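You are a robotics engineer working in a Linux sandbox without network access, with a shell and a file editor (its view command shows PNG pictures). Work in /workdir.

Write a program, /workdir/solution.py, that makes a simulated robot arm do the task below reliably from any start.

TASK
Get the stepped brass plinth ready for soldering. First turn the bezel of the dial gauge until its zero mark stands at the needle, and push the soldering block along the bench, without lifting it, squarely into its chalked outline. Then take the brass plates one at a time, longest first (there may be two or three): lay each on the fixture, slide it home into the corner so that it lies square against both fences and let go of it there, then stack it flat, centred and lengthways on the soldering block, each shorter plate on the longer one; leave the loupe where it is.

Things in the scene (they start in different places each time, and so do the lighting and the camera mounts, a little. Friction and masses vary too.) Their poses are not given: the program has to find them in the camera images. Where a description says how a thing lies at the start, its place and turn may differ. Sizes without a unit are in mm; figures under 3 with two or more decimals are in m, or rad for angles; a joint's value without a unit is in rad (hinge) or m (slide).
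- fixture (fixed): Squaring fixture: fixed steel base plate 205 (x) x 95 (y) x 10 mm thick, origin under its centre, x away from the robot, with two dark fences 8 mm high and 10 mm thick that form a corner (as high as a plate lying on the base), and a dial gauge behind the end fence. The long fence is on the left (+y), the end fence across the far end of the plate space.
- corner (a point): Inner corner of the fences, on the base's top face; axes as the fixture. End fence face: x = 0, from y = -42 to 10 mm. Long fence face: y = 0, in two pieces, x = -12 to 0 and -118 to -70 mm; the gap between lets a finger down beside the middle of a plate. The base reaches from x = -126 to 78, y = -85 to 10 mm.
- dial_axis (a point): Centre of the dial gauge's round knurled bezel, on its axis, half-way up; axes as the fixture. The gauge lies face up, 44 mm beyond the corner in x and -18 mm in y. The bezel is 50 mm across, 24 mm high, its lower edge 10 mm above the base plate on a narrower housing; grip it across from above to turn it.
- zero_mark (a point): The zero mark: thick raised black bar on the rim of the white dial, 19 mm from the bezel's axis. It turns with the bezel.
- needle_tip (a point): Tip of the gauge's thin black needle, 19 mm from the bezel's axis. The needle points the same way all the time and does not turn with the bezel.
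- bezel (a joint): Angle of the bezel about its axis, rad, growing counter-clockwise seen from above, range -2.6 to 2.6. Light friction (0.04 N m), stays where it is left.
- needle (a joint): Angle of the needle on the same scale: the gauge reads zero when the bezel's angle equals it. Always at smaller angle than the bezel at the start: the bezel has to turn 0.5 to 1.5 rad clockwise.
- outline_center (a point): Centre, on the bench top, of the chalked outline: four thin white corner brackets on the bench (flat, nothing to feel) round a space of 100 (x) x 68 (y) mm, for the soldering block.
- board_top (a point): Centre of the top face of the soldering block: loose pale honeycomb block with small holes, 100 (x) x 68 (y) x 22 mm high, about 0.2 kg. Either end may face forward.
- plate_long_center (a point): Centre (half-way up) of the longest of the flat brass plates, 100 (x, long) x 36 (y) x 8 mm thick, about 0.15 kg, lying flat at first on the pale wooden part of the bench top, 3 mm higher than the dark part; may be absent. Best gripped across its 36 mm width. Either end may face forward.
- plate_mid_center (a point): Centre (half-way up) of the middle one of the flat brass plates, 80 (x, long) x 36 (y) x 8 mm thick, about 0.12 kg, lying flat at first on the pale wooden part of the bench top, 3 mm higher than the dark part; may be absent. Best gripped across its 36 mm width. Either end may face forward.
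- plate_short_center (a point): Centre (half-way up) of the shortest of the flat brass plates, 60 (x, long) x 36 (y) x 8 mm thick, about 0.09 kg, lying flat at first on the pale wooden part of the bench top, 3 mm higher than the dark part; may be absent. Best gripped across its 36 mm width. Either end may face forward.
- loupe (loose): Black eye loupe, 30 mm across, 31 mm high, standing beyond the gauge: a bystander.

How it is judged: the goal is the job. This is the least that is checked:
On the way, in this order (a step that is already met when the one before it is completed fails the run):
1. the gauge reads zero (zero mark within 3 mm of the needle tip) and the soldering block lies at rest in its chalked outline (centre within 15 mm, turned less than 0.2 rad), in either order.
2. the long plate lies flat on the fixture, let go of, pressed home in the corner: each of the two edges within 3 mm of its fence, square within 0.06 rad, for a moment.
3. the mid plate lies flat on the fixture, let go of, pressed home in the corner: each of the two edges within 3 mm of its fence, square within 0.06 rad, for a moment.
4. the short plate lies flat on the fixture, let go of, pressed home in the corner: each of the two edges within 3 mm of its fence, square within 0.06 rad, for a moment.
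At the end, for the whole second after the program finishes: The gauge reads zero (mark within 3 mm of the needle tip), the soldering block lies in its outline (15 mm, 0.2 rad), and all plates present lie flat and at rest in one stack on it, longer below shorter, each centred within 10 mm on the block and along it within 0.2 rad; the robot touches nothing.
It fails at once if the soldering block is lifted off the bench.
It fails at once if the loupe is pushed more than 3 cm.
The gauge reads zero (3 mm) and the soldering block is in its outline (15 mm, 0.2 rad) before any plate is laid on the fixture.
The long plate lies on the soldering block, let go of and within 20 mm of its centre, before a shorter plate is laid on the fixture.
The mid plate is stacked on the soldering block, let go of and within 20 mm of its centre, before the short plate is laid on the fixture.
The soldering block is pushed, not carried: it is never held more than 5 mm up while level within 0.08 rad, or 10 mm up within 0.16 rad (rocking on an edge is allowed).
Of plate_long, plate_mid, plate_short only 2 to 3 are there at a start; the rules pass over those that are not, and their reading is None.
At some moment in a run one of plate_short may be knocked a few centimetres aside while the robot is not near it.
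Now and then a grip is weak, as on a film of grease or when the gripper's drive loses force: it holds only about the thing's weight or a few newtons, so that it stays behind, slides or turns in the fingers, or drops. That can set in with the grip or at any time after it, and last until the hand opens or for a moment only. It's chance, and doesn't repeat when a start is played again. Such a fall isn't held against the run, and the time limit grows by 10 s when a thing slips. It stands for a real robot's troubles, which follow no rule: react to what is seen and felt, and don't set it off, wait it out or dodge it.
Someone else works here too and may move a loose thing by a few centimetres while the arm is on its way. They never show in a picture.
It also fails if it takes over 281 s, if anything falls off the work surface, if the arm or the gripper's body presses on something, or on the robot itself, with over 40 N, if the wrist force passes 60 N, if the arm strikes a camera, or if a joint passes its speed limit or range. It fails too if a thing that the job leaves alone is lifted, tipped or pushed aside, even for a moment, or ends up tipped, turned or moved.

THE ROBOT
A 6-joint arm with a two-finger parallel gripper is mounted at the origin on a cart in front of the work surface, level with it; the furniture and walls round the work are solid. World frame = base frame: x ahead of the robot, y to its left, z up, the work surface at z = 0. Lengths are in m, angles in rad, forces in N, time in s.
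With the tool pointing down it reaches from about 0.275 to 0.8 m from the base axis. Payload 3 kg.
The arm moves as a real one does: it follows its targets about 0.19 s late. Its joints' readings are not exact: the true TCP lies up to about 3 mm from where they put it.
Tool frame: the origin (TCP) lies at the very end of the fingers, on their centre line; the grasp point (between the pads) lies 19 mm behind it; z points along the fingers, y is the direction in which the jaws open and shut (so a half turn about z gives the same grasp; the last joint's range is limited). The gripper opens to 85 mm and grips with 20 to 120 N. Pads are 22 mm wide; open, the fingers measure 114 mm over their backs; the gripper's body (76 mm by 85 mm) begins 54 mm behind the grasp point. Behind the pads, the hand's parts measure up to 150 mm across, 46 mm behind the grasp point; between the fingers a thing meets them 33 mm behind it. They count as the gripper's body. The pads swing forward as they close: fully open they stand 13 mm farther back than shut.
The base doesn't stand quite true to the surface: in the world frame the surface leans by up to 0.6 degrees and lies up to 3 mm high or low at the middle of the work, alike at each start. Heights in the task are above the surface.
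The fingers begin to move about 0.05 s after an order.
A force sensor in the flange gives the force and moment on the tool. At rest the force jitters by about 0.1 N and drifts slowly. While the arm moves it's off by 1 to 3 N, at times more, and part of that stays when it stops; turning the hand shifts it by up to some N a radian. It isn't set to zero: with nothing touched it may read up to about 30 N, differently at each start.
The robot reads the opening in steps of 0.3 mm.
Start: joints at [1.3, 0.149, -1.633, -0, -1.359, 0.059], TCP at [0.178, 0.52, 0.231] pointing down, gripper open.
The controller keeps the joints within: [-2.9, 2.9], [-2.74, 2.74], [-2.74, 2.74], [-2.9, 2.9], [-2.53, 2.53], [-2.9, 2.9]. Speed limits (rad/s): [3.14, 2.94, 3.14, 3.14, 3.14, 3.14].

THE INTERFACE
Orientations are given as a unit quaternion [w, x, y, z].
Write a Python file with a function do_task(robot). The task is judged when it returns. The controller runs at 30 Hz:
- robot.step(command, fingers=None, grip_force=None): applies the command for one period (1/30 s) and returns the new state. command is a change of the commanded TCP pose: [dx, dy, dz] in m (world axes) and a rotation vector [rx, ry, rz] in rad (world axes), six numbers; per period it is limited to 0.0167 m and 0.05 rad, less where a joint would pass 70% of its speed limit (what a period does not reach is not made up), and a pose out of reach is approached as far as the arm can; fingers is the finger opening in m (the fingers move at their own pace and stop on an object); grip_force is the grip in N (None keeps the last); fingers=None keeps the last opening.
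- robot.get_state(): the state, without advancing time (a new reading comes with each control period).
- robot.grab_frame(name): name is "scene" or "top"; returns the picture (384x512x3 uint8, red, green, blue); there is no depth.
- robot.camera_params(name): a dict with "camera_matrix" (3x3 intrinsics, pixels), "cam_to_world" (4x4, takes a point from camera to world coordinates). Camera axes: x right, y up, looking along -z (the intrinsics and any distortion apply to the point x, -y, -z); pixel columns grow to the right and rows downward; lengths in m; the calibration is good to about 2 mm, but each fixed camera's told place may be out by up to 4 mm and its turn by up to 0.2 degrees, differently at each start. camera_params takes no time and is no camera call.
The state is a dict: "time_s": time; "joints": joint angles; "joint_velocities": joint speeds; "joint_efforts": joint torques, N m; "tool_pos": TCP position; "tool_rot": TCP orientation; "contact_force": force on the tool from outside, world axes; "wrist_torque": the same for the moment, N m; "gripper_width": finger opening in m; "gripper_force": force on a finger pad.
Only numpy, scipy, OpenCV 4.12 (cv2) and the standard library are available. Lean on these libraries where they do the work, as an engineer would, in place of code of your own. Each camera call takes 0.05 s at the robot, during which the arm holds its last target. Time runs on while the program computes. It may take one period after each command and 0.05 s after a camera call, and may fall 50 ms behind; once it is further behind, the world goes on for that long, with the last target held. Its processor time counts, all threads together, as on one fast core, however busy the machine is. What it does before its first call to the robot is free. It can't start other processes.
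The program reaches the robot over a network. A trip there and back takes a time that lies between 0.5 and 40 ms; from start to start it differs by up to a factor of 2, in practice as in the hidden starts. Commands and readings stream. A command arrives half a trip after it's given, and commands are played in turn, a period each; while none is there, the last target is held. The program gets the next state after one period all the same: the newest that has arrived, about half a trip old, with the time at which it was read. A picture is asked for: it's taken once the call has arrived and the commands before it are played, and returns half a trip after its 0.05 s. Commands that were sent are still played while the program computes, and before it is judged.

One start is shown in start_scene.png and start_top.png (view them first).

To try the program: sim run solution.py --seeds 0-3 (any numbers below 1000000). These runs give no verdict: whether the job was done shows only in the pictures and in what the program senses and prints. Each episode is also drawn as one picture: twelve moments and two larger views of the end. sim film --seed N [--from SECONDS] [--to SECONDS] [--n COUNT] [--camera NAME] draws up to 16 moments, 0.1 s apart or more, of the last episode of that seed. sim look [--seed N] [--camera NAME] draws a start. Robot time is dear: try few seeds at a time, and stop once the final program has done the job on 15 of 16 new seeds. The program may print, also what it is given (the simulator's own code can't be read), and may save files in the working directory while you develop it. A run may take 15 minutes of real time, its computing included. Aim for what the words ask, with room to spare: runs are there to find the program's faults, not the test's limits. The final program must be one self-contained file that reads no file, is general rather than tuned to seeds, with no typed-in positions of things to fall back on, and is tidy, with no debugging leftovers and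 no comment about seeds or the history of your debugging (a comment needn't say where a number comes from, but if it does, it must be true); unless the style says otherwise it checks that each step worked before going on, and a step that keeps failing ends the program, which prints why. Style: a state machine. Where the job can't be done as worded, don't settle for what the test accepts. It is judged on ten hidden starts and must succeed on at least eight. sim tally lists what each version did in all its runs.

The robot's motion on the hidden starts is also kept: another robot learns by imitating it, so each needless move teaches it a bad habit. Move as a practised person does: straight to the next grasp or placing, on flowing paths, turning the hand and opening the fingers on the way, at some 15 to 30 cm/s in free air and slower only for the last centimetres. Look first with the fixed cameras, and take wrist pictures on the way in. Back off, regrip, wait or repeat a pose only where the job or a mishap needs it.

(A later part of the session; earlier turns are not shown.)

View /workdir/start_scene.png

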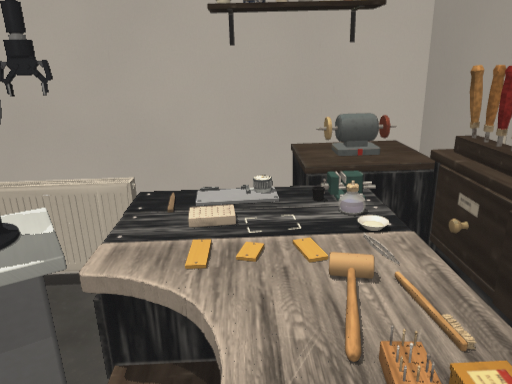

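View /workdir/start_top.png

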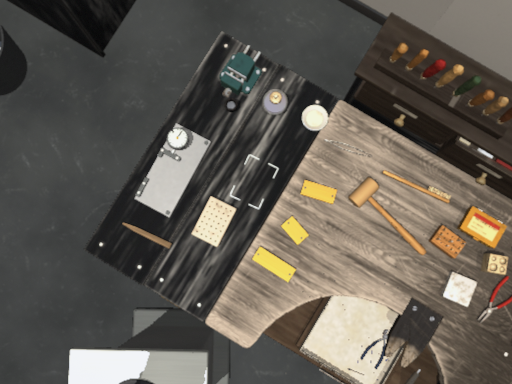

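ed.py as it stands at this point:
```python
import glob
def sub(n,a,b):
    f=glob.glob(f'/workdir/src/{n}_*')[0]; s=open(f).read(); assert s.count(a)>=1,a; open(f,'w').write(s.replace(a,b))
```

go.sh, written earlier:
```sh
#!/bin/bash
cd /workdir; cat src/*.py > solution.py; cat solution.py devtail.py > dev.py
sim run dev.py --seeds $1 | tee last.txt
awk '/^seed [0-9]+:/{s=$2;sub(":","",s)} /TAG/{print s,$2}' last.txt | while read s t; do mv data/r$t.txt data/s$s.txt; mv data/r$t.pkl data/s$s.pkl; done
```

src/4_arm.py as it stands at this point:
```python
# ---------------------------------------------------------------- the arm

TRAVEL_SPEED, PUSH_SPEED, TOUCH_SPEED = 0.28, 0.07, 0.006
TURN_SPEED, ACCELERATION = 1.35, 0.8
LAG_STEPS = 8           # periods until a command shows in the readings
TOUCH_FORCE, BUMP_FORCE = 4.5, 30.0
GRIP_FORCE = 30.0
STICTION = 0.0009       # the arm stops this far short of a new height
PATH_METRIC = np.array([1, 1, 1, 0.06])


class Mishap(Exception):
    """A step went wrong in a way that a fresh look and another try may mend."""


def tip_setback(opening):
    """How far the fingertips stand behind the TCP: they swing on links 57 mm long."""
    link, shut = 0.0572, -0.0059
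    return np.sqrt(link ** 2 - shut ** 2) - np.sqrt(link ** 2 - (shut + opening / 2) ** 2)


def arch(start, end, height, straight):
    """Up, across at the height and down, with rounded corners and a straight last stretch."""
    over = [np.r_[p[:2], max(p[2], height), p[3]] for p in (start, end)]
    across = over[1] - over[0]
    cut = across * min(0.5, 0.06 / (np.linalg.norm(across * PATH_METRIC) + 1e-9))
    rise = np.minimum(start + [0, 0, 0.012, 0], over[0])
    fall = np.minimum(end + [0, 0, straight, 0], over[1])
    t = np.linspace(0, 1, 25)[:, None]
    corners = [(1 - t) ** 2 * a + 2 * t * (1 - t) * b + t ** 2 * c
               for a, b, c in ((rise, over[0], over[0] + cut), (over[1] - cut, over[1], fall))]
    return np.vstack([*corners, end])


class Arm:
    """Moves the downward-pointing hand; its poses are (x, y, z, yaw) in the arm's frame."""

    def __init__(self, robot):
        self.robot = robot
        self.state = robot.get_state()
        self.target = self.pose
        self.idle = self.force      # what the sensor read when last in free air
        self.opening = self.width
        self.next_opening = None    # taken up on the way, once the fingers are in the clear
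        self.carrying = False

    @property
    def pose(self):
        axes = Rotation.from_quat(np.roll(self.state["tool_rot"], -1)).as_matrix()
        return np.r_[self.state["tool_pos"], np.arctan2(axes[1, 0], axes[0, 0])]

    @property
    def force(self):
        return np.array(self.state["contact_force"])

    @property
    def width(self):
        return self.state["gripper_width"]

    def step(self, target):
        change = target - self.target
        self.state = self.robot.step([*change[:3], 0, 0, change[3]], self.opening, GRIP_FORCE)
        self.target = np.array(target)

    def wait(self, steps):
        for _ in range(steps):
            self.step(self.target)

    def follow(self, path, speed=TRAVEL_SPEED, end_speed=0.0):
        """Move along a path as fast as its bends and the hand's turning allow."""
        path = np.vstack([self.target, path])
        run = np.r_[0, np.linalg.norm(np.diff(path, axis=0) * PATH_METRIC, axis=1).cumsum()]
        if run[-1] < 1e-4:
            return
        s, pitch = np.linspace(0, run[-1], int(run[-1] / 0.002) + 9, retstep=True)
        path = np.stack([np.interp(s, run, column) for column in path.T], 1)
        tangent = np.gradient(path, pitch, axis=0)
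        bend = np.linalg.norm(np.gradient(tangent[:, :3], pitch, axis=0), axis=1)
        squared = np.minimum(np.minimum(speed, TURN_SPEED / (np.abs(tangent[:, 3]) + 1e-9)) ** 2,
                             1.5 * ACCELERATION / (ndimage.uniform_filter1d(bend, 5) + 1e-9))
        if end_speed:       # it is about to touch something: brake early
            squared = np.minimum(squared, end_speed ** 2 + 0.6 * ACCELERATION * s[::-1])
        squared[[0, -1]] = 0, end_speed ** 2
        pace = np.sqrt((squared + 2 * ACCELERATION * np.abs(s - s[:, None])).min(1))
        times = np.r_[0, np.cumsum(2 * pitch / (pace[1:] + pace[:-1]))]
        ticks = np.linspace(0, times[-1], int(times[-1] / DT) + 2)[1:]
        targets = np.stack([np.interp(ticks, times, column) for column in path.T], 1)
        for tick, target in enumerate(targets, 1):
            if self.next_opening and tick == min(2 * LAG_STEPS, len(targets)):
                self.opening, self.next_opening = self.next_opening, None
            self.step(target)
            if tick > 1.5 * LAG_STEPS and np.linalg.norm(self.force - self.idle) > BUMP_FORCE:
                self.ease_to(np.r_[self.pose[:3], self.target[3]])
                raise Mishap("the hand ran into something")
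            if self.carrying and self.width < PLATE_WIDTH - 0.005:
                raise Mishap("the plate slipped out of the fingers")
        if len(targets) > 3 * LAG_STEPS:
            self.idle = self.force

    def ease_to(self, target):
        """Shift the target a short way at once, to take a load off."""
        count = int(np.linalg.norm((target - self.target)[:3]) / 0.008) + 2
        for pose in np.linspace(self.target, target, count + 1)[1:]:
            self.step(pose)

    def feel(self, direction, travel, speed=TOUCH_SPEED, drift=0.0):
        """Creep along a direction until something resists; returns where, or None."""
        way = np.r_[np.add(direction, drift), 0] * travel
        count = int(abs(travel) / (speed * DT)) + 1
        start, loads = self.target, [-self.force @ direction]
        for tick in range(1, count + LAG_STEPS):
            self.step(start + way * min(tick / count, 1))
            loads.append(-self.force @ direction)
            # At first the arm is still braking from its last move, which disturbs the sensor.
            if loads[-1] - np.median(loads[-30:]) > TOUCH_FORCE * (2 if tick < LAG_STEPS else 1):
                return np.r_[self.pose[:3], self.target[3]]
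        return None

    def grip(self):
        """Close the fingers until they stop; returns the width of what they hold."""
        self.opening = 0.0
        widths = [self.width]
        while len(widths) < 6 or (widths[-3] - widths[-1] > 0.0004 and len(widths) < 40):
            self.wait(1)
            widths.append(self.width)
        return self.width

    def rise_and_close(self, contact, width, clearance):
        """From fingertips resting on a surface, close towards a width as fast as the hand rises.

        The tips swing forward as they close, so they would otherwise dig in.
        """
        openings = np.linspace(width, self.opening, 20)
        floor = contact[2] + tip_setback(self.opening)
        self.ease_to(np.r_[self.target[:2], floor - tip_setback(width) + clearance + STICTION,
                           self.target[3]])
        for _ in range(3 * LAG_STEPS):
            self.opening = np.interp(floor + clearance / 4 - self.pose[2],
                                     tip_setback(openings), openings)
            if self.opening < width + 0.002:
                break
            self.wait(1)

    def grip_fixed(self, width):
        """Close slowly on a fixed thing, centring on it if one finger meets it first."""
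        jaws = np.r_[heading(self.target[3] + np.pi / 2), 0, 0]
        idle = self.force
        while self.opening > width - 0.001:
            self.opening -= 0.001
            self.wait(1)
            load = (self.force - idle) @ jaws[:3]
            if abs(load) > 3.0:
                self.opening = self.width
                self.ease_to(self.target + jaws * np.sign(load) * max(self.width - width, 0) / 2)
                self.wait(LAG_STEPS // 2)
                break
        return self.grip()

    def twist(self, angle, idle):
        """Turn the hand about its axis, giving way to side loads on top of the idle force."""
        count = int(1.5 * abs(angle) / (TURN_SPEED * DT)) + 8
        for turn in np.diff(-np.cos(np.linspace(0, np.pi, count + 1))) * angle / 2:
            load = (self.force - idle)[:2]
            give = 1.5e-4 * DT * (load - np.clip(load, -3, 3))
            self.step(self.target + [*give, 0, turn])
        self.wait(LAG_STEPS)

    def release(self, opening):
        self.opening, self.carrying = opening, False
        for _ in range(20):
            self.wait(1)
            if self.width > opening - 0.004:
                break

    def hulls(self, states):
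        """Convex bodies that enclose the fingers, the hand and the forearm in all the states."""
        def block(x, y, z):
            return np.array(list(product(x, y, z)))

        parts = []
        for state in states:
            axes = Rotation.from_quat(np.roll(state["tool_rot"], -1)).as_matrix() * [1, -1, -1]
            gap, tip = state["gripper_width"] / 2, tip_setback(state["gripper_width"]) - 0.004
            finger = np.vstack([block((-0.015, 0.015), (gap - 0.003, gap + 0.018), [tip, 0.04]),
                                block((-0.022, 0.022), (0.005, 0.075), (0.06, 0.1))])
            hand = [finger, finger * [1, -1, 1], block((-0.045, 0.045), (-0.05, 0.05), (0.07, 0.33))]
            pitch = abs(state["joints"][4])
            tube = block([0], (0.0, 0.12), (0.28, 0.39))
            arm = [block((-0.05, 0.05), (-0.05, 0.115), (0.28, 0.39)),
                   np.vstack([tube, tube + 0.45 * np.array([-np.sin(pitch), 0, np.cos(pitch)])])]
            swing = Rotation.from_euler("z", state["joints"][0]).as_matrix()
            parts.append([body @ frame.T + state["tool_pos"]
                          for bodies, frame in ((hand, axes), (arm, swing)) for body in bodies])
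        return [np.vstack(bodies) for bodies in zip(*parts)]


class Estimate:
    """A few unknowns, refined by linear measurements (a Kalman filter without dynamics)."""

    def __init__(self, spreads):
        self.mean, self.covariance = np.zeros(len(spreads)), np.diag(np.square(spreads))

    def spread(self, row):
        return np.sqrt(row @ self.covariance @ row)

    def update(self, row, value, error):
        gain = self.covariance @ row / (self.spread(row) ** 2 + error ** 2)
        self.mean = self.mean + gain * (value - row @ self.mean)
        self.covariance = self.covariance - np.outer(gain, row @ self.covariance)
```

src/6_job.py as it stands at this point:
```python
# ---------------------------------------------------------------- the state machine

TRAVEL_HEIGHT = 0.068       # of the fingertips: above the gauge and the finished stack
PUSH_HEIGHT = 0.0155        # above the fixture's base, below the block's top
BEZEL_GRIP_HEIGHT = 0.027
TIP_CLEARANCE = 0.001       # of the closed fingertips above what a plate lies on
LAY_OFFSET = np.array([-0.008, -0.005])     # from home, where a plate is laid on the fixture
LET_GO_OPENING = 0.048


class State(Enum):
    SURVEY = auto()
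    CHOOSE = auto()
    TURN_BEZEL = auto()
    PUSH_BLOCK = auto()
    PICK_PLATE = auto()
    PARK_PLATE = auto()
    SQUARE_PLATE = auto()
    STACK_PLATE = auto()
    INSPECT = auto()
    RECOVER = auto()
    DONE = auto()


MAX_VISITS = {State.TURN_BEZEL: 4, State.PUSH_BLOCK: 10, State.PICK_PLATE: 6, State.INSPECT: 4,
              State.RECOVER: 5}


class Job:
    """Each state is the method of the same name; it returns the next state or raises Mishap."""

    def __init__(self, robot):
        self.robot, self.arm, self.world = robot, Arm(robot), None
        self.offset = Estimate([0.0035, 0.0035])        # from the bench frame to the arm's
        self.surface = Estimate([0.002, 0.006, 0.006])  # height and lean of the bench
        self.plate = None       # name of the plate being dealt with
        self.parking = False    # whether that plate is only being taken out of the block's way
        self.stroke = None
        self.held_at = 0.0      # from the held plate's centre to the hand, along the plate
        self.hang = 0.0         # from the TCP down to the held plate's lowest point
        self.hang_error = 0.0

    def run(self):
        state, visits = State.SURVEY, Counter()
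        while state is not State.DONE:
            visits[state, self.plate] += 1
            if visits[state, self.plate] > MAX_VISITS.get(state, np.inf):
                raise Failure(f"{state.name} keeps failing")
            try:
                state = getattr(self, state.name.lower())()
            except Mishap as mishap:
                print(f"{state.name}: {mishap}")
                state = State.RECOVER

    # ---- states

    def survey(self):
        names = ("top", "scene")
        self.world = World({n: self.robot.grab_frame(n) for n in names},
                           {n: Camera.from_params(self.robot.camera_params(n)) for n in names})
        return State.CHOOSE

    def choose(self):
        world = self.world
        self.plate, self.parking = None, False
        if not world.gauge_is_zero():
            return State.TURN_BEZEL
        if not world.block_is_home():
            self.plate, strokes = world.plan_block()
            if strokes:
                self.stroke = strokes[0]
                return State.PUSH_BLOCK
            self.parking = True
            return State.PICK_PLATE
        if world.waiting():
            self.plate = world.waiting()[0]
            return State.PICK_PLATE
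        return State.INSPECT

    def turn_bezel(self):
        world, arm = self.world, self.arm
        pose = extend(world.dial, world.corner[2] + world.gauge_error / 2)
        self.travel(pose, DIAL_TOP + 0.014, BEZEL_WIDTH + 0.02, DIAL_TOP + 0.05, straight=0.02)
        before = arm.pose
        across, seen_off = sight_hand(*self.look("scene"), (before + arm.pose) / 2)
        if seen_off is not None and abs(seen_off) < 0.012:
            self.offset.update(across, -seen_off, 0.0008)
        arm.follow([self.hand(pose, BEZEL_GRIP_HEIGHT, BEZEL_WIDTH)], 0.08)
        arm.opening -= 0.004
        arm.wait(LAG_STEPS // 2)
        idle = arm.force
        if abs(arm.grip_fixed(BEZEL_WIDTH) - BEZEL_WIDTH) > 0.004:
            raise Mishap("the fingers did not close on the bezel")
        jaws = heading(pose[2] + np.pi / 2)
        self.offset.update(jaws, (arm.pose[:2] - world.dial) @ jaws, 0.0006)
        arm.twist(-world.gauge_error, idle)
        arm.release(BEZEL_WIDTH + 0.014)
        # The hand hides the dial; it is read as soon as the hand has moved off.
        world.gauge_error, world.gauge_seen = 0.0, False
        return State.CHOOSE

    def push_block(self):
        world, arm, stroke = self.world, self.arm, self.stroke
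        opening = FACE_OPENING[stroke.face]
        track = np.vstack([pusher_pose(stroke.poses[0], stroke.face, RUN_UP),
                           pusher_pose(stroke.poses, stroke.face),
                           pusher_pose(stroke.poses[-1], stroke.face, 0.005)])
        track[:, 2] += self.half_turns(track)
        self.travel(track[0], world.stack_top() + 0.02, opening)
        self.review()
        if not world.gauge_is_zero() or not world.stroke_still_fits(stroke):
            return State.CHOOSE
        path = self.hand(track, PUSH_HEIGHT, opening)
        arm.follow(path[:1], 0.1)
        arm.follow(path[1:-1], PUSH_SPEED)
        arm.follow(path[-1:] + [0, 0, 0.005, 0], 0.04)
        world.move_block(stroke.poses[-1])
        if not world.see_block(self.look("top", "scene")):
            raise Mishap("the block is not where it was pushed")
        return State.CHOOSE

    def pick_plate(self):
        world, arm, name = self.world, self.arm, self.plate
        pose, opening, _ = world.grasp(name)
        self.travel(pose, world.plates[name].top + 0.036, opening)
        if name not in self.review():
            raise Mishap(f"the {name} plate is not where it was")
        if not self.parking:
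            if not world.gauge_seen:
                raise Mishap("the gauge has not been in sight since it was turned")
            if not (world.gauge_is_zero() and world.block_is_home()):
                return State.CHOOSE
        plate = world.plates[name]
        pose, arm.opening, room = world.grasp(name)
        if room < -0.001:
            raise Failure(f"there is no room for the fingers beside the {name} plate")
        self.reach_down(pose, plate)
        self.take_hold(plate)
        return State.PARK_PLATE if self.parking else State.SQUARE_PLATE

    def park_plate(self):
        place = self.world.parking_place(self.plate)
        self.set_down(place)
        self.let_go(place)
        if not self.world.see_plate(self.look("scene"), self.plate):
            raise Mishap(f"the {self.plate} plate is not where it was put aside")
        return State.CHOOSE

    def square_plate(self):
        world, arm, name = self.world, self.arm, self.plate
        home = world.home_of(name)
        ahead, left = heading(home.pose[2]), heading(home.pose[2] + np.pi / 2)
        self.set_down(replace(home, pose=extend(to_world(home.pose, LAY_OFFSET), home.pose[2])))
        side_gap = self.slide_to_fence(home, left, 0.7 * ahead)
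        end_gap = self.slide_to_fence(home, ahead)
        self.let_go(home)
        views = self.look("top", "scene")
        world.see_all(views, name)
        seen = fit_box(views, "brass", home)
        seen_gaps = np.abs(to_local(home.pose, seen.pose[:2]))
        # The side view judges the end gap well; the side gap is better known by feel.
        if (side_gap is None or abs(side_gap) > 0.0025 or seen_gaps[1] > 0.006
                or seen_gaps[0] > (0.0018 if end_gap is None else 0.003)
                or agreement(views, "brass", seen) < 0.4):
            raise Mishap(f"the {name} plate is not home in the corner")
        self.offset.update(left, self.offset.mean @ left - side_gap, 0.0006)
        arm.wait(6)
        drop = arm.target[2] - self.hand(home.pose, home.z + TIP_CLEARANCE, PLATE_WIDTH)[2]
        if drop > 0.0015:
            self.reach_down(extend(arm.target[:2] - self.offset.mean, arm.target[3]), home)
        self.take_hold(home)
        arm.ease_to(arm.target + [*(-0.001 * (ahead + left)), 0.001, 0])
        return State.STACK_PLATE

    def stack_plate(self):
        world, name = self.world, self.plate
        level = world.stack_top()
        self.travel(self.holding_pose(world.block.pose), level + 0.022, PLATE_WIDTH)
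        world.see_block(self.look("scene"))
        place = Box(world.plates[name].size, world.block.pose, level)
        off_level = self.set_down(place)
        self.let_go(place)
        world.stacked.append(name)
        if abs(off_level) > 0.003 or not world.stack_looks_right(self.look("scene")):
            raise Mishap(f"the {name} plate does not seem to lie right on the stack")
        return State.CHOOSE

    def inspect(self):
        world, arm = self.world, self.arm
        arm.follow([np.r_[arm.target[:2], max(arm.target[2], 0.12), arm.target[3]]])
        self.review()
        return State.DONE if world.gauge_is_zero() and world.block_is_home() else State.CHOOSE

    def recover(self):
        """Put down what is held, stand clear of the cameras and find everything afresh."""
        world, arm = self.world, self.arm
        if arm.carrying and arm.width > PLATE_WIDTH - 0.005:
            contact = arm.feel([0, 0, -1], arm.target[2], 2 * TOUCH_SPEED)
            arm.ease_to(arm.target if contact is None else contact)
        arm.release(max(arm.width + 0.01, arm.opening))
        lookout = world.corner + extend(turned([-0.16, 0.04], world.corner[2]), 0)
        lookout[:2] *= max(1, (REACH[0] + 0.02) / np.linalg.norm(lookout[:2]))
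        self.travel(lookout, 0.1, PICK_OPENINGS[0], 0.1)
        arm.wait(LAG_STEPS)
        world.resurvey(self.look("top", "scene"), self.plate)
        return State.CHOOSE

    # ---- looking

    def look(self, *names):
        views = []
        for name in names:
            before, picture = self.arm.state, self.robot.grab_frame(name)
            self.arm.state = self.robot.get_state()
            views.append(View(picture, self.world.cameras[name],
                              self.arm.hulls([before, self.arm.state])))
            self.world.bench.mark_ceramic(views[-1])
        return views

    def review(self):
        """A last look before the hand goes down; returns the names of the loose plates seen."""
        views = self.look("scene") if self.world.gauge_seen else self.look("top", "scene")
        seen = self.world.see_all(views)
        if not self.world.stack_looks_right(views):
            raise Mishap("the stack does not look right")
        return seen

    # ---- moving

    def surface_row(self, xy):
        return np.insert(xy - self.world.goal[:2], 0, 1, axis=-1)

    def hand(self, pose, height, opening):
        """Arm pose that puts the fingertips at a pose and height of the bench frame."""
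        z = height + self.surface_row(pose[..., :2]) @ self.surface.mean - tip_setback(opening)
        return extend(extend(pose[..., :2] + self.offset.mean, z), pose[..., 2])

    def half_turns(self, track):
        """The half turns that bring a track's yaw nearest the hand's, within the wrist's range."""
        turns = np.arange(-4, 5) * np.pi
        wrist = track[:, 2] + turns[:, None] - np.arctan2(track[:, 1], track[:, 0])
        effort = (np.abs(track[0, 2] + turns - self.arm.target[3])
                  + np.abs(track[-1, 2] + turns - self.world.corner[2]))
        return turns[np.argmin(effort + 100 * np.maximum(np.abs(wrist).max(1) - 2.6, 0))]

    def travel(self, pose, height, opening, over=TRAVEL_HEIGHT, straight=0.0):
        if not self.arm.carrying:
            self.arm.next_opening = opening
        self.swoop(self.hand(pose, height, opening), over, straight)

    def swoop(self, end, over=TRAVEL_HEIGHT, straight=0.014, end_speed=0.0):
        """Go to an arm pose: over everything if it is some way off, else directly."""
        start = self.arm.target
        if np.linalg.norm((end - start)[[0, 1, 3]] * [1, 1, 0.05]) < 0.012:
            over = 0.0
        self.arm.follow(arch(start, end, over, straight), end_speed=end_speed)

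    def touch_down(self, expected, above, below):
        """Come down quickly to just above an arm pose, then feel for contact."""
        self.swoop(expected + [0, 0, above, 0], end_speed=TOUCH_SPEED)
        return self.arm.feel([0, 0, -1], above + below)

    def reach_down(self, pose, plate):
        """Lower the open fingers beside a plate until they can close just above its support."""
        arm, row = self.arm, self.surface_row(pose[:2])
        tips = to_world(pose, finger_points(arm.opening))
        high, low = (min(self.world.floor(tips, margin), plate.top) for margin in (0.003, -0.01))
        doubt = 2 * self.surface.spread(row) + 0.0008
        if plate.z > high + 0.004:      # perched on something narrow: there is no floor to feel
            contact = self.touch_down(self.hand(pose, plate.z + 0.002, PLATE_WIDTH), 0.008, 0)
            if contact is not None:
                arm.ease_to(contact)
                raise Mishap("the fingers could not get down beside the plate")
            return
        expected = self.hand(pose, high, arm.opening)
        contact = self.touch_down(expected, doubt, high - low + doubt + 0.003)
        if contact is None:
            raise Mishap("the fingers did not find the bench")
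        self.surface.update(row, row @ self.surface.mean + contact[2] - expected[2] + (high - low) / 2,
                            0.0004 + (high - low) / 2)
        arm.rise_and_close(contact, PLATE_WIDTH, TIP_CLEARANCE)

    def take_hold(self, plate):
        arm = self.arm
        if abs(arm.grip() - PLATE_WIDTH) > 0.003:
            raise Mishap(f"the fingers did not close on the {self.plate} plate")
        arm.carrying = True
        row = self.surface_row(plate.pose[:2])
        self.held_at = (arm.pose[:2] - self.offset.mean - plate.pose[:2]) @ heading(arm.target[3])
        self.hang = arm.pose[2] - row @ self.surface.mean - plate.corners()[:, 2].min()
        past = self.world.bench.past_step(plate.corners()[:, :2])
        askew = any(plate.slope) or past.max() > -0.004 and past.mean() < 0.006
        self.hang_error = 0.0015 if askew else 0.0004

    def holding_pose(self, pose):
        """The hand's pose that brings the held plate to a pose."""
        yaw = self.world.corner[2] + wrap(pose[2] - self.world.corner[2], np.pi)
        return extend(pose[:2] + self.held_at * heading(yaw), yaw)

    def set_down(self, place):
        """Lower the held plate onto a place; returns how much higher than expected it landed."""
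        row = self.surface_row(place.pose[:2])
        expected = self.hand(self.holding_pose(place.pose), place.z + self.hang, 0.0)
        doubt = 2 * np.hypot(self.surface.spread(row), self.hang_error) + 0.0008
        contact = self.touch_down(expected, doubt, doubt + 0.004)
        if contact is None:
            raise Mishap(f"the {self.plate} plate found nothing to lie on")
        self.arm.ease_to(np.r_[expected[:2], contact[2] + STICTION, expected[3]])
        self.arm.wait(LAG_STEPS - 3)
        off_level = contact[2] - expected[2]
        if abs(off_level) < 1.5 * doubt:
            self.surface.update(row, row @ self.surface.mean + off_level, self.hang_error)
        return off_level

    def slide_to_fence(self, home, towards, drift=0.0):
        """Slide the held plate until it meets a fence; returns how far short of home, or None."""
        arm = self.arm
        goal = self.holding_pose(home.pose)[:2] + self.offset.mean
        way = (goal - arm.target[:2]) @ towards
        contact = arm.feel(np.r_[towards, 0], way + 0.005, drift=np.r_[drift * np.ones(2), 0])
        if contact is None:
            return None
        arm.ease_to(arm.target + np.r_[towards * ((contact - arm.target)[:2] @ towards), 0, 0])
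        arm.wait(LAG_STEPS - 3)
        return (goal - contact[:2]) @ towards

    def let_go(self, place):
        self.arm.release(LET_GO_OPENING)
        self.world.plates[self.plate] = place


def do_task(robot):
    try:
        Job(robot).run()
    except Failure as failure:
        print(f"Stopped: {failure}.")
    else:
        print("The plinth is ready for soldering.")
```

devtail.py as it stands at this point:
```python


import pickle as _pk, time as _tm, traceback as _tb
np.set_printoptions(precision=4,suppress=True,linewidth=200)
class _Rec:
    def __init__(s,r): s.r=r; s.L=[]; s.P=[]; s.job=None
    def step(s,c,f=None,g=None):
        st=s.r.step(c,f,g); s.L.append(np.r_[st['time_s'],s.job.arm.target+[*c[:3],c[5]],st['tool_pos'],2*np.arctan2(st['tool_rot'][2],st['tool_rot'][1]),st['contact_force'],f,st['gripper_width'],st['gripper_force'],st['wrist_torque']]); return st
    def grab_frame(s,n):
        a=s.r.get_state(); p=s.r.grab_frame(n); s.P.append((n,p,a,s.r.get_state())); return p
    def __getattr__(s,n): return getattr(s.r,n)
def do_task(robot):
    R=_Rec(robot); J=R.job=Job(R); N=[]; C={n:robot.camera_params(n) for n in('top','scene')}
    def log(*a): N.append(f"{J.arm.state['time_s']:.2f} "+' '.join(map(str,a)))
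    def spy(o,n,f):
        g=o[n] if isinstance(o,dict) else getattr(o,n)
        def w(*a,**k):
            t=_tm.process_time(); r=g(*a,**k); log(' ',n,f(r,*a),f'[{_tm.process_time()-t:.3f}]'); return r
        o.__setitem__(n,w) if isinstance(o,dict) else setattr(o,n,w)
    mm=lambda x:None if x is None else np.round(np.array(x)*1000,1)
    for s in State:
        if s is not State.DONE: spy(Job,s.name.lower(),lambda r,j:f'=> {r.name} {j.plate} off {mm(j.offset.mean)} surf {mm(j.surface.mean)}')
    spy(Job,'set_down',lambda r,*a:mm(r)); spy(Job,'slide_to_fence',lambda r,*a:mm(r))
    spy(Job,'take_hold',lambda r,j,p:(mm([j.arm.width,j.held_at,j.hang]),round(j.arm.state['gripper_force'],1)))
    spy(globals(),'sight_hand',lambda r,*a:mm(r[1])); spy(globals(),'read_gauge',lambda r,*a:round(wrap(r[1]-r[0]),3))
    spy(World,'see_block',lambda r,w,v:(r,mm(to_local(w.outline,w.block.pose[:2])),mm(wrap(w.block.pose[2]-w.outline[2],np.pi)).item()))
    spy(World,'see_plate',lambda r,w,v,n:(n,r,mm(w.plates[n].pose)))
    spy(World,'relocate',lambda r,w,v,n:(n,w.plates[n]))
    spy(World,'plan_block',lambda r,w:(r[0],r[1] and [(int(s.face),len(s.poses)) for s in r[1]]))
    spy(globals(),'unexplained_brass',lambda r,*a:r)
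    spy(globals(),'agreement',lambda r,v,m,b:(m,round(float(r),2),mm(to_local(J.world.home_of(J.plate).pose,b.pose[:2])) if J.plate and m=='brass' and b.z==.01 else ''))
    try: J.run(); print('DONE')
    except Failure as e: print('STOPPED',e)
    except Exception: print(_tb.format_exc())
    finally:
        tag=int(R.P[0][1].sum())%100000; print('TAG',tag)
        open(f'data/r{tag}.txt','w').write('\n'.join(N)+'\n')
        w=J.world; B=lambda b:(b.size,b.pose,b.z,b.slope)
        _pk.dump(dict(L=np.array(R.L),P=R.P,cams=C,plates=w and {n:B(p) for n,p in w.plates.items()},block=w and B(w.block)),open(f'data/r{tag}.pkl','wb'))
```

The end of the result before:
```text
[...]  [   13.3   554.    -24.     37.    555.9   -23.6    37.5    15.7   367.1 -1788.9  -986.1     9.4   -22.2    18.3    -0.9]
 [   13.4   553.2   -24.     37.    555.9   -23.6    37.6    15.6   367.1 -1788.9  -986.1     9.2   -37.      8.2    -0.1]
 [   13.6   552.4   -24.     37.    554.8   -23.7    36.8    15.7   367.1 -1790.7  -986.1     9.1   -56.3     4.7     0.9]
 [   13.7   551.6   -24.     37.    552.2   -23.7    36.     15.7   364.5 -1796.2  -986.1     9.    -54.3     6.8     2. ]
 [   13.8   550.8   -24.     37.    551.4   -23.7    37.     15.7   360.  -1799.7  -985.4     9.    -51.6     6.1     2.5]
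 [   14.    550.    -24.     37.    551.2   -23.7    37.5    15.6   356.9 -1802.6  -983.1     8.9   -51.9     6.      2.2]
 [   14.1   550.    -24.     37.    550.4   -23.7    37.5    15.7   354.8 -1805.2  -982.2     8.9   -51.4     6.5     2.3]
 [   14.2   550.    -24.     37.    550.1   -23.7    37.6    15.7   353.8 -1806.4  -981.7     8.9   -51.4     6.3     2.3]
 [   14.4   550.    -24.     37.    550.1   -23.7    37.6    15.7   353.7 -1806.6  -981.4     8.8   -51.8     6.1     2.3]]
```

```bash
cd /workdir; python3 - <<'E'
from ed import sub
import re
s=open('src/4_arm.py').read()
a=s.index('        self.ease_to(np.r_[self.target[:2], floor'); b=s.index('    def grip_fixed')
s=s[:a]+'''        goal = np.r_[self.target[:2], floor - tip_setback(width) + clearance, self.target[3]]
        boost = BREAKAWAY * np.linalg.norm(goal[:2])
        for tick in range(6 * LAG_STEPS):
            if tick % (2 * LAG_STEPS) == 0 and tick and self.pose[2] < contact[2] + 0.0002:
                boost = 1.5 * BREAKAWAY * np.linalg.norm(goal[:2])
            self.step(goal + [0, 0, min(boost, self.target[2] + 0.012 - goal[2]), 0])
            boost *= 0.8
            self.opening = np.interp(floor + clearance / 4 - self.pose[2],
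                                     tip_setback(openings), openings)
            if self.opening < width + 0.002:
                self.step(goal)
                return
        raise Mishap("the fingertips did not come free of the surface")

    def press_home(self, home, axes):
        """Slide what is held along both axes until fences stop it near home.

        Returns how far short of home the hand is along each axis, and which fences were felt.
        """
        for _ in range(120):
            load = self.force - self.idle
            push, gap = -axes @ load[:2], axes @ (home - self.pose[:2])
            felt = (push > 0.6 * PRESS_FORCE) & (gap < 0.002)
            if np.all(felt | (gap < -0.003)) or np.linalg.norm(load) > 1.3 * BUMP_FORCE:
                break
            speed = np.where(gap > 0.002, TOUCH_SPEED + 1.2 * gap,
                             TOUCH_SPEED * np.clip(1.5 * (1 - push / PRESS_FORCE), -1, 1))
            rise = 3e-4 * (load[2] - np.clip(load[2], 3, 10))
            self.step(self.target + DT * np.r_[speed @ axes, rise, 0])
        self.relax()
        return gap, felt

'''+s[b:]
a=s.index('    def ease_to'); b=s.index('    def feel')
s=s[:a]+'''    def relax(self):
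        """Bring the target back to where the hand is, so that it stops pressing."""
        here = np.r_[self.pose[:3], self.target[3]]
        count = int(np.linalg.norm(here - self.target) / 0.012) + 1
        for pose in np.linspace(self.target, here, count + 1)[1:]:
            self.step(pose)
        self.wait(2)

'''+s[b:]
open('src/4_arm.py','w').write(s)
sub(4,'self.ease_to(np.r_[self.pose[:3], self.target[3]])','self.relax()')
sub(4,'''self.ease_to(self.target + jaws * np.sign(load) * max(self.width - width, 0) / 2)
                self.wait(LAG_STEPS // 2)''','''self.step(self.target + jaws * np.sign(load) * max(self.width - width, 0) / 2)
                self.wait(2 * LAG_STEPS)''')
sub(4,'''            if abs(load) > 3.0:
                self.opening = self.width
''','''            if abs(load) > 3.0 and self.width > width + 0.001:
                self.opening = self.width + 0.002
''')
sub(4,'STICTION = 0.0009       # the arm stops this far short of a new height','''PRESS_FORCE = np.array([10.0, 7.0])     # against the end fence and the long fence
BREAKAWAY = 0.012       # extra shoulder angle that overcomes its friction when it reverses''')
sub(4,'GRIP_FORCE = 30.0','GRIP_FORCE = 40.0')
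sub(4,'''        start, loads = self.target, [-self.force @ direction]
''','''        start, forces = self.target, [self.force]
''')
sub(4,'''            loads.append(-self.force @ direction)
''','''            forces.append(self.force)
            idle = np.median(forces[-30:], axis=0)
''')
sub(4,'''            if loads[-1] - np.median(loads[-30:]) > TOUCH_FORCE * (2 if tick < LAG_STEPS else 1):
''','''            if self.force[2] - idle[2] > TOUCH_FORCE * (2 if tick < LAG_STEPS else 1):
                self.idle = idle
''')
sub(4,'''    def feel(self, direction, travel, speed=TOUCH_SPEED, drift=0.0):
        """Creep along a direction until something resists; returns where, or None."""
        way = np.r_[np.add(direction, drift), 0] * travel
''','''    def feel_down(self, travel, speed=TOUCH_SPEED):
        """Creep down until something resists; returns where, or None."""
''')
sub(4,'start + way * min(tick / count, 1)','start - [0, 0, travel * min(tick / count, 1), 0]')
s=open('src/6_job.py').read()
a=s.index('    def slide_to_fence'); b=s.index('    def let_go'); s=s[:a]+s[b:]
a=s.index('    def square_plate'); b=s.index('    def stack_plate')
s=s[:a]+'''    def square_plate(self):
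        world, arm, name = self.world, self.arm, self.plate
        home = world.home_of(name)
        axes = heading(home.pose[2] + np.array([0, np.pi / 2]))
        self.set_down(replace(home, pose=extend(to_world(home.pose, LAY_OFFSET), home.pose[2])))
        gaps, felt = arm.press_home(self.holding_pose(home.pose)[:2] + self.offset.mean, axes)
        self.let_go(home)
        views = self.look("top", "scene")
        world.see_all(views, name)
        seen = fit_box(views, "brass", home)
        # The side view judges the end gap well; the side gap is better known by feel.
        if (not felt[1] or agreement(views, "brass", seen) < 0.4 or np.any(
                np.abs(to_local(home.pose, seen.pose[:2])) > (0.003 if felt[0] else 0.0018, 0.006))):
            raise Mishap(f"the {name} plate is not home in the corner")
        self.offset.update(axes[1], self.offset.mean @ axes[1] - gaps[1], 0.0008)
        arm.wait(6)
        if arm.pose[2] > self.hand(home.pose, home.z + 2.5 * TIP_CLEARANCE, PLATE_WIDTH)[2]:
            self.reach_down(extend(arm.target[:2] - self.offset.mean, arm.target[3]), home)
        self.take_hold(home)
        arm.step(arm.target + [*(-0.0015 * axes.sum(0)), 0.001, 0])     # off the fences
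        return State.STACK_PLATE

'''+s[b:]
open('src/6_job.py','w').write(s)
sub(6,'''            contact = arm.feel([0, 0, -1], arm.target[2], 2 * TOUCH_SPEED)
            arm.ease_to(arm.target if contact is None else contact)
''','''            arm.feel_down(arm.target[2], 1.5 * TOUCH_SPEED)
            arm.relax()
''')
sub(6,'self.arm.feel([0, 0, -1], ','self.arm.feel_down(')
sub(6,'arm.ease_to(contact)','arm.relax()')
sub(6,'''        self.arm.ease_to(np.r_[expected[:2], contact[2] + STICTION, expected[3]])
        self.arm.wait(LAG_STEPS - 3)
''','''        self.arm.step(np.r_[expected[:2], contact[2], expected[3]])
''')
s=open('devtail.py').read().replace("spy(Job,'slide_to_fence',lambda r,*a:mm(r))","spy(Arm,'press_home',lambda r,*a:(mm(r[0]),r[1]))").replace("spy(globals(),'unexplained_brass',lambda r,*a:r)","spy(World,'stack_looks_right',lambda r,w,v:w.stacked and unexplained_brass(v,[w.plates[n] for n in w.stacked]))"); open('devtail.py','w').write(s)
E
./go.sh 7; grep -v "''" data/s7.txt | grep -v see_plate
```

```text
seed 7: ran (148.92 s, 7.92 s of it while the program computed)
  peaks (forces smoothed over 0.04 s; joint_speed as a share of its limit): {'wrist_N': 43.18, 'joint_speed': 0.52}; upsets: ['plate_short knocked at 13.7 s']
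  printed:
    SQUARE_PLATE: the long plate is not home in the corner
    SQUARE_PLATE: the long plate is not home in the corner
    SQUARE_PLATE: the long plate is not home in the corner
    SQUARE_PLATE: the long plate is not home in the corner
    SQUARE_PLATE: the mid plate is not home in the corner
    SQUARE_PLATE: the mid plate is not home in the corner
    SQUARE_PLATE: the mid plate is not home in the corner
    SQUARE_PLATE: the mid plate is not home in the corner
    SQUARE_PLATE: the mid plate is not home in the corner
    SQUARE_PLATE: the short plate is not home in the corner
    SQUARE_PLATE: the short plate is not home in the corner
    SQUARE_PLATE: the short plate is not home in the corner
    SQUARE_PLATE: the short plate is not home in the corner
    SQUARE_PLATE: the short plate is not home in the corner
    SQUARE_PLATE: the short plate is not home in the corner
    STOPPED RECOVER keeps failing
    TAG 82253
seed 7 drawn, picture: /workdir/pics/film_24_7.png
1 run
0.00   read_gauge 1.2 [0.000]
0.00   survey => CHOOSE None off [0. 0.] surf [0. 0. 0.] [0.722]
0.00   choose => TURN_BEZEL None off [0. 0.] surf [0. 0. 0.] [0.000]
4.12   sight_hand -0.5 [0.003]
7.42   turn_bezel => CHOOSE None off [-0.2  0.5] surf [0. 0. 0.] [0.220]
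7.42   plan_block (None, [(0, 130)]) [0.018]
7.42   choose => PUSH_BLOCK None off [-0.2  0.5] surf [0. 0. 0.] [0.018]
9.12   see_block (True, array([-127.8,   -7.2]), -21.6) [0.004]
9.12   read_gauge -0.01 [0.000]
9.12   stack_looks_right [] [0.000]
11.97   see_block (True, array([-1. , -0.7]), 25.4) [0.004]
11.97   push_block => CHOOSE None off [-0.2  0.5] surf [0. 0. 0.] [0.174]
11.97   choose => PICK_PLATE long off [-0.2  0.5] surf [0. 0. 0.] [0.000]
13.53   see_block (True, array([-1.6, -1.1]), 31.8) [0.003]
13.53   stack_looks_right [] [0.000]
15.46   take_hold (array([34.7,  3.4,  0.1]), 39.7) [0.005]
15.46   pick_plate => SQUARE_PLATE long off [-0.2  0.5] surf [ 2.4 -4.4 -1.4] [0.138]
19.06   set_down -0.8 [0.108]
19.56   press_home (array([7.8, 4.5]), array([False, False])) [0.016]
19.88   see_block (True, array([-1.6,  0.4]), 10.7) [0.004]
21.50   see_block (True, array([-1.5,  0.4]), 10.4) [0.004]
21.50   read_gauge -0.008 [0.000]
21.50   relocate ('long', Box(size=(0.1, 0.036, 0.008), pose=array([ 0.5495, -0.0289, -0.6006]), z=np.float64(0.010171724082531582), slope=(np.float64(-0.01238244655098522), np.float64(-0.052657119892634247)))) [0.476]
21.50   recover => CHOOSE long off [-0.2  0.5] surf [ 2.  -5.3 -3.4] [0.549]
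21.50   choose => PICK_PLATE long off [-0.2  0.5] surf [ 2.  -5.3 -3.4] [0.000]
22.89   see_block (True, array([-1.7, -0.9]), 26.6) [0.000]
22.89   stack_looks_right [] [0.000]
24.86   take_hold (array([34.7,  3.3,  1.4]), 39.9) [0.004]
24.86   pick_plate => SQUARE_PLATE long off [-0.2  0.5] surf [ 2.1 -5.3 -3.3] [0.107]
26.36   set_down -1.4 [0.039]
26.86   press_home (array([7.9, 4.9]), array([False, False])) [0.014]
27.18   see_block (True, array([-1.6,  0.3]), 11.3) [0.003]
28.81   see_block (True, array([-1.6,  0.4]), 10.6) [0.004]
28.81   read_gauge -0.008 [0.000]
28.81   relocate ('long', Box(size=(0.1, 0.036, 0.008), pose=array([ 0.5486, -0.0287, -0.6001]), z=np.float64(0.010276275601422233), slope=(np.float64(-0.013069171171897506), np.float64(-0.05037081445020959)))) [0.477]
28.81   recover => CHOOSE long off [-0.2  0.5] surf [ 2.1 -5.3 -3.5] [0.546]
28.81   choose => PICK_PLATE long off [-0.2  0.5] surf [ 2.1 -5.3 -3.5] [0.000]
30.25   see_block (True, array([-1.6, -0.8]), 27.5) [0.004]
30.25   stack_looks_right [] [0.000]
32.18   take_hold (array([34.7,  3.4,  1.3]), 39.9) [0.005]
32.18   pick_plate => SQUARE_PLATE long off [-0.2  0.5] surf [ 2.1 -5.2 -3.4] [0.104]
33.68   set_down -1.3 [0.043]
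34.18   press_home (array([8. , 4.7]), array([False, False])) [0.010]
34.50   see_block (True, array([-1.6,  0.4]), 11.2) [0.004]
36.12   see_block (True, array([-1.5,  0.4]), 10.8) [0.004]
36.12   read_gauge -0.009 [0.000]
36.12   relocate ('long', Box(size=(0.1, 0.036, 0.008), pose=array([ 0.5487, -0.0286, -0.5994]), z=np.float64(0.010238081200381279), slope=(np.float64(-0.012824763661632488), np.float64(-0.051417736374177396)))) [0.448]
36.12   recover => CHOOSE long off [-0.2  0.5] surf [ 2.1 -5.2 -3.5] [0.513]
36.12   choose => PICK_PLATE long off [-0.2  0.5] surf [ 2.1 -5.2 -3.5] [0.000]
37.51   see_block (True, array([-1.7, -0.9]), 26.1) [0.000]
37.51   stack_looks_right [] [0.000]
39.44   take_hold (array([34.7,  3.4,  1.4]), 39.9) [0.004]
39.44   pick_plate => SQUARE_PLATE long off [-0.2  0.5] surf [ 2.1 -5.2 -3.5] [0.085]
40.98   set_down -1.4 [0.034]
41.48   press_home (array([7.7, 4.7]), array([False, False])) [0.014]
41.80   see_block (True, array([-1.6,  0.4]), 11.6) [0.004]
43.42   see_block (True, array([-1.5,  0.4]), 10.8) [0.008]
43.42   read_gauge -0.009 [0.000]
43.42   relocate ('long', Box(size=(0.1, 0.036, 0.008), pose=array([ 0.5488, -0.0286, -0.6026]), z=np.float64(0.010217250607512085), slope=(np.float64(-0.012350392704562913), np.float64(-0.051626788871202665)))) [0.457]
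43.42   recover => CHOOSE long off [-0.2  0.5] surf [ 2.1 -5.2 -3.6] [0.520]
43.42   choose => PICK_PLATE long off [-0.2  0.5] surf [ 2.1 -5.2 -3.6] [0.000]
44.84   see_block (True, array([-1.6, -0.9]), 28.2) [0.004]
44.84   stack_looks_right [] [0.000]
46.74   take_hold (array([34.7,  3.4,  1.4]), 39.9) [0.006]
46.74   pick_plate => SQUARE_PLATE long off [-0.2  0.5] surf [ 2.1 -5.1 -3.5] [0.104]
48.04   set_down 1.2 [0.040]
49.08   press_home (array([1.1, 0. ]), array([ True,  True])) [0.036]
49.39   see_block (True, array([-1.5,  0.4]), 10.7) [0.004]
49.39   agreement ('brass', 1.0, array([-1.1,  3.4])) [0.004]
51.12   take_hold (array([34.7,  1.8,  0.2]), 40.0) [0.004]
51.16   square_plate => STACK_PLATE long off [-0.3  0.5] surf [ 2.1 -5.1 -3.4] [0.171]
52.57   see_block (True, array([-1.3, -2.2]), 12.0) [0.004]
53.77   set_down 0.1 [0.038]
54.01   stack_looks_right 0 [0.000]
54.01   stack_plate => CHOOSE long off [-0.3  0.5] surf [ 2.2 -4.5 -3.9] [0.101]
54.01   choose => PICK_PLATE mid off [-0.3  0.5] surf [ 2.2 -4.5 -3.9] [0.000]
55.49   see_block (True, array([-1.3, -2.2]), 12.0) [0.032]
55.49   stack_looks_right 0 [0.000]
57.51   take_hold (array([34.7, -0.1,  0.1]), 39.9) [0.007]
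57.51   pick_plate => SQUARE_PLATE mid off [-0.3  0.5] surf [ 2.2 -4.4 -4.1] [0.175]
60.48   set_down -0.1 [0.100]
61.01   press_home (array([7.7, 4.3]), array([False, False])) [0.019]
61.33   see_block (True, array([-1.3, -2.2]), 12.0) [0.039]
63.01   see_block (True, array([-1.3, -2.2]), 12.0) [0.032]
63.01   read_gauge -0.008 [0.004]
63.01   relocate ('mid', Box(size=(0.08, 0.036, 0.008), pose=array([ 0.5578, -0.0343, -0.6004]), z=np.float64(0.009978736037023848), slope=(np.float64(-0.009120847041257782), np.float64(-0.05904554348740766)))) [0.451]
63.01   recover => CHOOSE mid off [-0.3  0.5] surf [ 2.2 -4.4 -4.1] [0.547]
63.01   choose => PICK_PLATE mid off [-0.3  0.5] surf [ 2.2 -4.4 -4.1] [0.000]
64.43   see_block (False, array([-1.3, -2.2]), 12.0) [0.031]
64.43   stack_looks_right 0 [0.000]
66.33   take_hold (array([34.7, -0.7,  1.5]), 39.9) [0.006]
66.33   pick_plate => SQUARE_PLATE mid off [-0.3  0.5] surf [ 2.2 -4.4 -4.1] [0.124]
67.87   set_down -1.5 [0.044]
68.40   press_home (array([7.7, 4.7]), array([False, False])) [0.016]
68.72   see_block (True, array([-1.3, -2.2]), 12.0) [0.036]
70.34   see_block (True, array([-1.3, -2.2]), 12.0) [0.040]
70.34   read_gauge -0.008 [0.000]
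70.34   relocate ('mid', Box(size=(0.08, 0.036, 0.008), pose=array([ 0.557 , -0.0343, -0.5969]), z=np.float64(0.01009659902892654), slope=(np.float64(-0.01331245511833736), np.float64(-0.05475611473578088)))) [0.526]
70.34   recover => CHOOSE mid off [-0.3  0.5] surf [ 2.2 -4.4 -4.1] [0.633]
70.34   choose => PICK_PLATE mid off [-0.3  0.5] surf [ 2.2 -4.4 -4.1] [0.000]
71.87   see_block (False, array([-1.3, -2.2]), 12.0) [0.032]
71.87   stack_looks_right 0 [0.004]
73.82   take_hold (array([34.7, -0.8,  1.5]), 39.9) [0.005]
73.82   pick_plate => SQUARE_PLATE mid off [-0.3  0.5] surf [ 2.2 -4.4 -4.1] [0.143]
75.32   set_down -1.5 [0.051]
75.82   press_home (array([8.1, 4.6]), array([False, False])) [0.018]
76.14   see_block (True, array([-1.3, -2.2]), 12.0) [0.040]
77.83   see_block (True, array([-1.3, -2.2]), 12.0) [0.041]
77.83   read_gauge -0.009 [0.000]
77.83   relocate ('mid', Box(size=(0.08, 0.036, 0.008), pose=array([ 0.5567, -0.0339, -0.5987]), z=np.float64(0.010053311432705311), slope=(np.float64(-0.011473275042054662), np.float64(-0.054536780413207434)))) [0.522]
77.83   recover => CHOOSE mid off [-0.3  0.5] surf [ 2.2 -4.5 -4.2] [0.628]
77.83   choose => PICK_PLATE mid off [-0.3  0.5] surf [ 2.2 -4.5 -4.2] [0.004]
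79.30   see_block (False, array([-1.3, -2.2]), 12.0) [0.035]
79.30   stack_looks_right 0 [0.000]
81.20   take_hold (array([34.7, -0.5,  1.5]), 39.9) [0.005]
81.20   pick_plate => SQUARE_PLATE mid off [-0.3  0.5] surf [ 2.2 -4.4 -4.1] [0.149]
82.70   set_down -1.4 [0.054]
83.20   press_home (array([8. , 4.8]), array([False, False])) [0.017]
83.52   see_block (True, array([-1.3, -2.2]), 12.0) [0.036]
85.14   see_block (True, array([-1.3, -2.2]), 12.0) [0.040]
85.14   read_gauge -0.008 [0.000]
85.14   relocate ('mid', Box(size=(0.08, 0.036, 0.008), pose=array([ 0.5567, -0.0343, -0.6022]), z=np.float64(0.010126631785185507), slope=(np.float64(-0.011188137025396196), np.float64(-0.053239334239542344)))) [0.524]
85.14   recover => CHOOSE mid off [-0.3  0.5] surf [ 2.2 -4.5 -4.2] [0.631]
85.14   choose => PICK_PLATE mid off [-0.3  0.5] surf [ 2.2 -4.5 -4.2] [0.000]
86.61   see_block (False, array([-1.3, -2.2]), 12.0) [0.030]
86.61   stack_looks_right 0 [0.000]
88.51   take_hold (array([34.7, -0.5,  1.4]), 39.9) [0.006]
88.51   pick_plate => SQUARE_PLATE mid off [-0.3  0.5] surf [ 2.2 -4.4 -4.1] [0.145]
90.01   set_down -1.4 [0.052]
90.51   press_home (array([7.7, 5.3]), array([False, False])) [0.017]
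90.83   see_block (True, array([-1.3, -2.2]), 12.0) [0.036]
92.45   see_block (True, array([-1.3, -2.2]), 12.0) [0.044]
92.45   read_gauge -0.009 [0.000]
92.45   relocate ('mid', Box(size=(0.08, 0.036, 0.008), pose=array([ 0.5568, -0.0349, -0.6015]), z=np.float64(0.01024837918057217), slope=(np.float64(-0.01319917285256341), np.float64(-0.053074289585584224)))) [0.531]
92.45   recover => CHOOSE mid off [-0.3  0.5] surf [ 2.2 -4.5 -4.2] [0.640]
92.45   choose => PICK_PLATE mid off [-0.3  0.5] surf [ 2.2 -4.5 -4.2] [0.000]
93.94   see_block (False, array([-1.3, -2.2]), 12.0) [0.032]
93.94   stack_looks_right 0 [0.004]
95.84   take_hold (array([34.7, -0.7,  1.4]), 39.9) [0.005]
95.84   pick_plate => SQUARE_PLATE mid off [-0.3  0.5] surf [ 2.2 -4.4 -4.2] [0.152]
97.38   set_down -1.3 [0.055]
99.54   press_home (array([-4.2,  0.1]), array([False,  True])) [0.074]
99.87   see_block (True, array([-1.3, -2.2]), 12.0) [0.044]
99.87   agreement ('brass', 1.0, array([0.4, 4.2])) [0.000]
100.38   take_hold (array([34.7,  3.6,  0.1]), 40.0) [0.007]
100.42   square_plate => STACK_PLATE mid off [-0.3  0.5] surf [ 2.2 -4.5 -4.2] [0.217]
101.80   see_block (False, array([-1.3, -2.2]), 12.0) [0.035]
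102.93   set_down -0.1 [0.039]
103.18   stack_looks_right 0 [0.004]
103.18   stack_plate => CHOOSE mid off [-0.3  0.5] surf [ 2.2 -4.6 -4.1] [0.134]
103.18   choose => PICK_PLATE short off [-0.3  0.5] surf [ 2.2 -4.6 -4.1] [0.000]
104.83   see_block (True, array([-1.3, -2.2]), 12.0) [0.000]
104.83   stack_looks_right 0 [0.000]
106.80   take_hold (array([34.7, -4.2,  0.2]), 40.2) [0.006]
106.80   pick_plate => SQUARE_PLATE short off [-0.3  0.5] surf [ 2.3 -4.1 -4.5] [0.126]
109.90   set_down -0.1 [0.083]
110.40   press_home (array([7.8, 4.8]), array([False, False])) [0.016]
110.72   see_block (True, array([-1.3, -2.2]), 12.0) [0.040]
112.38   see_block (True, array([-1.3, -2.2]), 12.0) [0.036]
112.38   read_gauge -0.009 [0.000]
112.38   relocate ('short', Box(size=(0.06, 0.036, 0.008), pose=array([ 0.5658, -0.0404, -0.6029]), z=np.float64(0.009927911527549644), slope=(np.float64(-0.0005180318394596501), np.float64(-0.06411093845280827)))) [0.396]
112.38   recover => CHOOSE short off [-0.3  0.5] surf [ 2.3 -4.1 -4.5] [0.483]
112.38   choose => PICK_PLATE short off [-0.3  0.5] surf [ 2.3 -4.1 -4.5] [0.000]
113.78   see_block (True, array([-1.3, -2.2]), 12.0) [0.032]
113.78   stack_looks_right 0 [0.000]
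115.70   take_hold (array([34.7, -4.8,  1.4]), 39.9) [0.005]
115.70   pick_plate => SQUARE_PLATE short off [-0.3  0.5] surf [ 2.3 -4.1 -4.5] [0.127]
117.23   set_down -1.3 [0.046]
117.77   press_home (array([7.5, 5. ]), array([False, False])) [0.017]
118.09   see_block (True, array([-1.3, -2.2]), 12.0) [0.040]
119.75   see_block (True, array([-1.3, -2.2]), 12.0) [0.036]
119.75   read_gauge -0.008 [0.004]
119.75   relocate ('short', Box(size=(0.06, 0.036, 0.008), pose=array([ 0.5654, -0.0404, -0.5961]), z=np.float64(0.009993778833653506), slope=(np.float64(-0.0009655037823008133), np.float64(-0.06316498915297707)))) [0.439]
119.75   recover => CHOOSE short off [-0.3  0.5] surf [ 2.3 -4.1 -4.5] [0.536]
119.75   choose => PICK_PLATE short off [-0.3  0.5] surf [ 2.3 -4.1 -4.5] [0.000]
121.18   see_block (True, array([-1.3, -2.2]), 12.0) [0.032]
121.18   stack_looks_right 0 [0.000]
123.08   take_hold (array([34.7, -4.8,  1.2]), 39.9) [0.005]
123.08   pick_plate => SQUARE_PLATE short off [-0.3  0.5] surf [ 2.3 -4.1 -4.5] [0.131]
124.58   set_down -1.2 [0.051]
125.12   press_home (array([7.6, 4.7]), array([False, False])) [0.019]
125.44   see_block (True, array([-1.3, -2.2]), 12.0) [0.043]
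127.09   see_block (True, array([-1.3, -2.2]), 12.0) [0.036]
127.09   read_gauge -0.009 [0.004]
127.09   relocate ('short', Box(size=(0.06, 0.036, 0.008), pose=array([ 0.5653, -0.0401, -0.6021]), z=np.float64(0.009951481606867513), slope=(np.float64(-0.0008180890565063592), np.float64(-0.06623228890016866)))) [0.420]
127.09   recover => CHOOSE short off [-0.3  0.5] surf [ 2.3 -4.2 -4.5] [0.518]
127.09   choose => PICK_PLATE short off [-0.3  0.5] surf [ 2.3 -4.2 -4.5] [0.000]
128.50   see_block (True, array([-1.3, -2.2]), 12.0) [0.036]
128.50   stack_looks_right 0 [0.004]
130.37   take_hold (array([34.7, -4.5,  1.4]), 39.9) [0.003]
130.37   pick_plate => SQUARE_PLATE short off [-0.3  0.5] surf [ 2.3 -4.1 -4.5] [0.130]
131.87   set_down -1.3 [0.041]
132.40   press_home (array([8. , 4.3]), array([False, False])) [0.018]
132.72   see_block (True, array([-1.3, -2.2]), 12.0) [0.040]
134.38   see_block (True, array([-1.3, -2.2]), 12.0) [0.040]
134.38   read_gauge -0.009 [0.000]
134.38   relocate ('short', Box(size=(0.06, 0.036, 0.008), pose=array([ 0.5653, -0.0396, -0.6036]), z=np.float64(0.009888789567417816), slope=(np.float64(-0.002038311763626349), np.float64(-0.06716510212994835)))) [0.466]
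134.38   recover => CHOOSE short off [-0.3  0.5] surf [ 2.3 -4.2 -4.5] [0.563]
134.38   choose => PICK_PLATE short off [-0.3  0.5] surf [ 2.3 -4.2 -4.5] [0.000]
135.88   see_block (False, array([-1.3, -2.2]), 12.0) [0.032]
135.88   stack_looks_right 0 [0.004]
137.74   take_hold (array([34.7, -4.6,  1.5]), 39.9) [0.005]
137.74   pick_plate => SQUARE_PLATE short off [-0.3  0.5] surf [ 2.3 -4.1 -4.5] [0.121]
139.28   set_down -1.5 [0.047]
139.81   press_home (array([7.7, 5. ]), array([False, False])) [0.017]
140.12   see_block (True, array([-1.3, -2.2]), 12.0) [0.040]
141.78   see_block (True, array([-1.3, -2.2]), 12.0) [0.040]
141.78   read_gauge -0.009 [0.004]
141.78   relocate ('short', Box(size=(0.06, 0.036, 0.008), pose=array([ 0.5651, -0.0403, -0.5984]), z=np.float64(0.01003044129106423), slope=(np.float64(-0.0010083362680639093), np.float64(-0.06469904875957429)))) [0.444]
141.78   recover => CHOOSE short off [-0.3  0.5] surf [ 2.3 -4.2 -4.5] [0.542]
141.78   choose => PICK_PLATE short off [-0.3  0.5] surf [ 2.3 -4.2 -4.5] [0.000]
143.26   see_block (True, array([-1.3, -2.2]), 12.0) [0.032]
143.26   stack_looks_right 0 [0.000]
145.12   take_hold (array([34.7, -4.6,  1.3]), 39.9) [0.005]
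145.12   pick_plate => SQUARE_PLATE short off [-0.3  0.5] surf [ 2.3 -4.1 -4.5] [0.129]
146.62   set_down -1.2 [0.054]
147.16   press_home (array([7.8, 4.5]), array([False, False])) [0.018]
147.48   see_block (True, array([-1.3, -2.2]), 12.0) [0.041]
```

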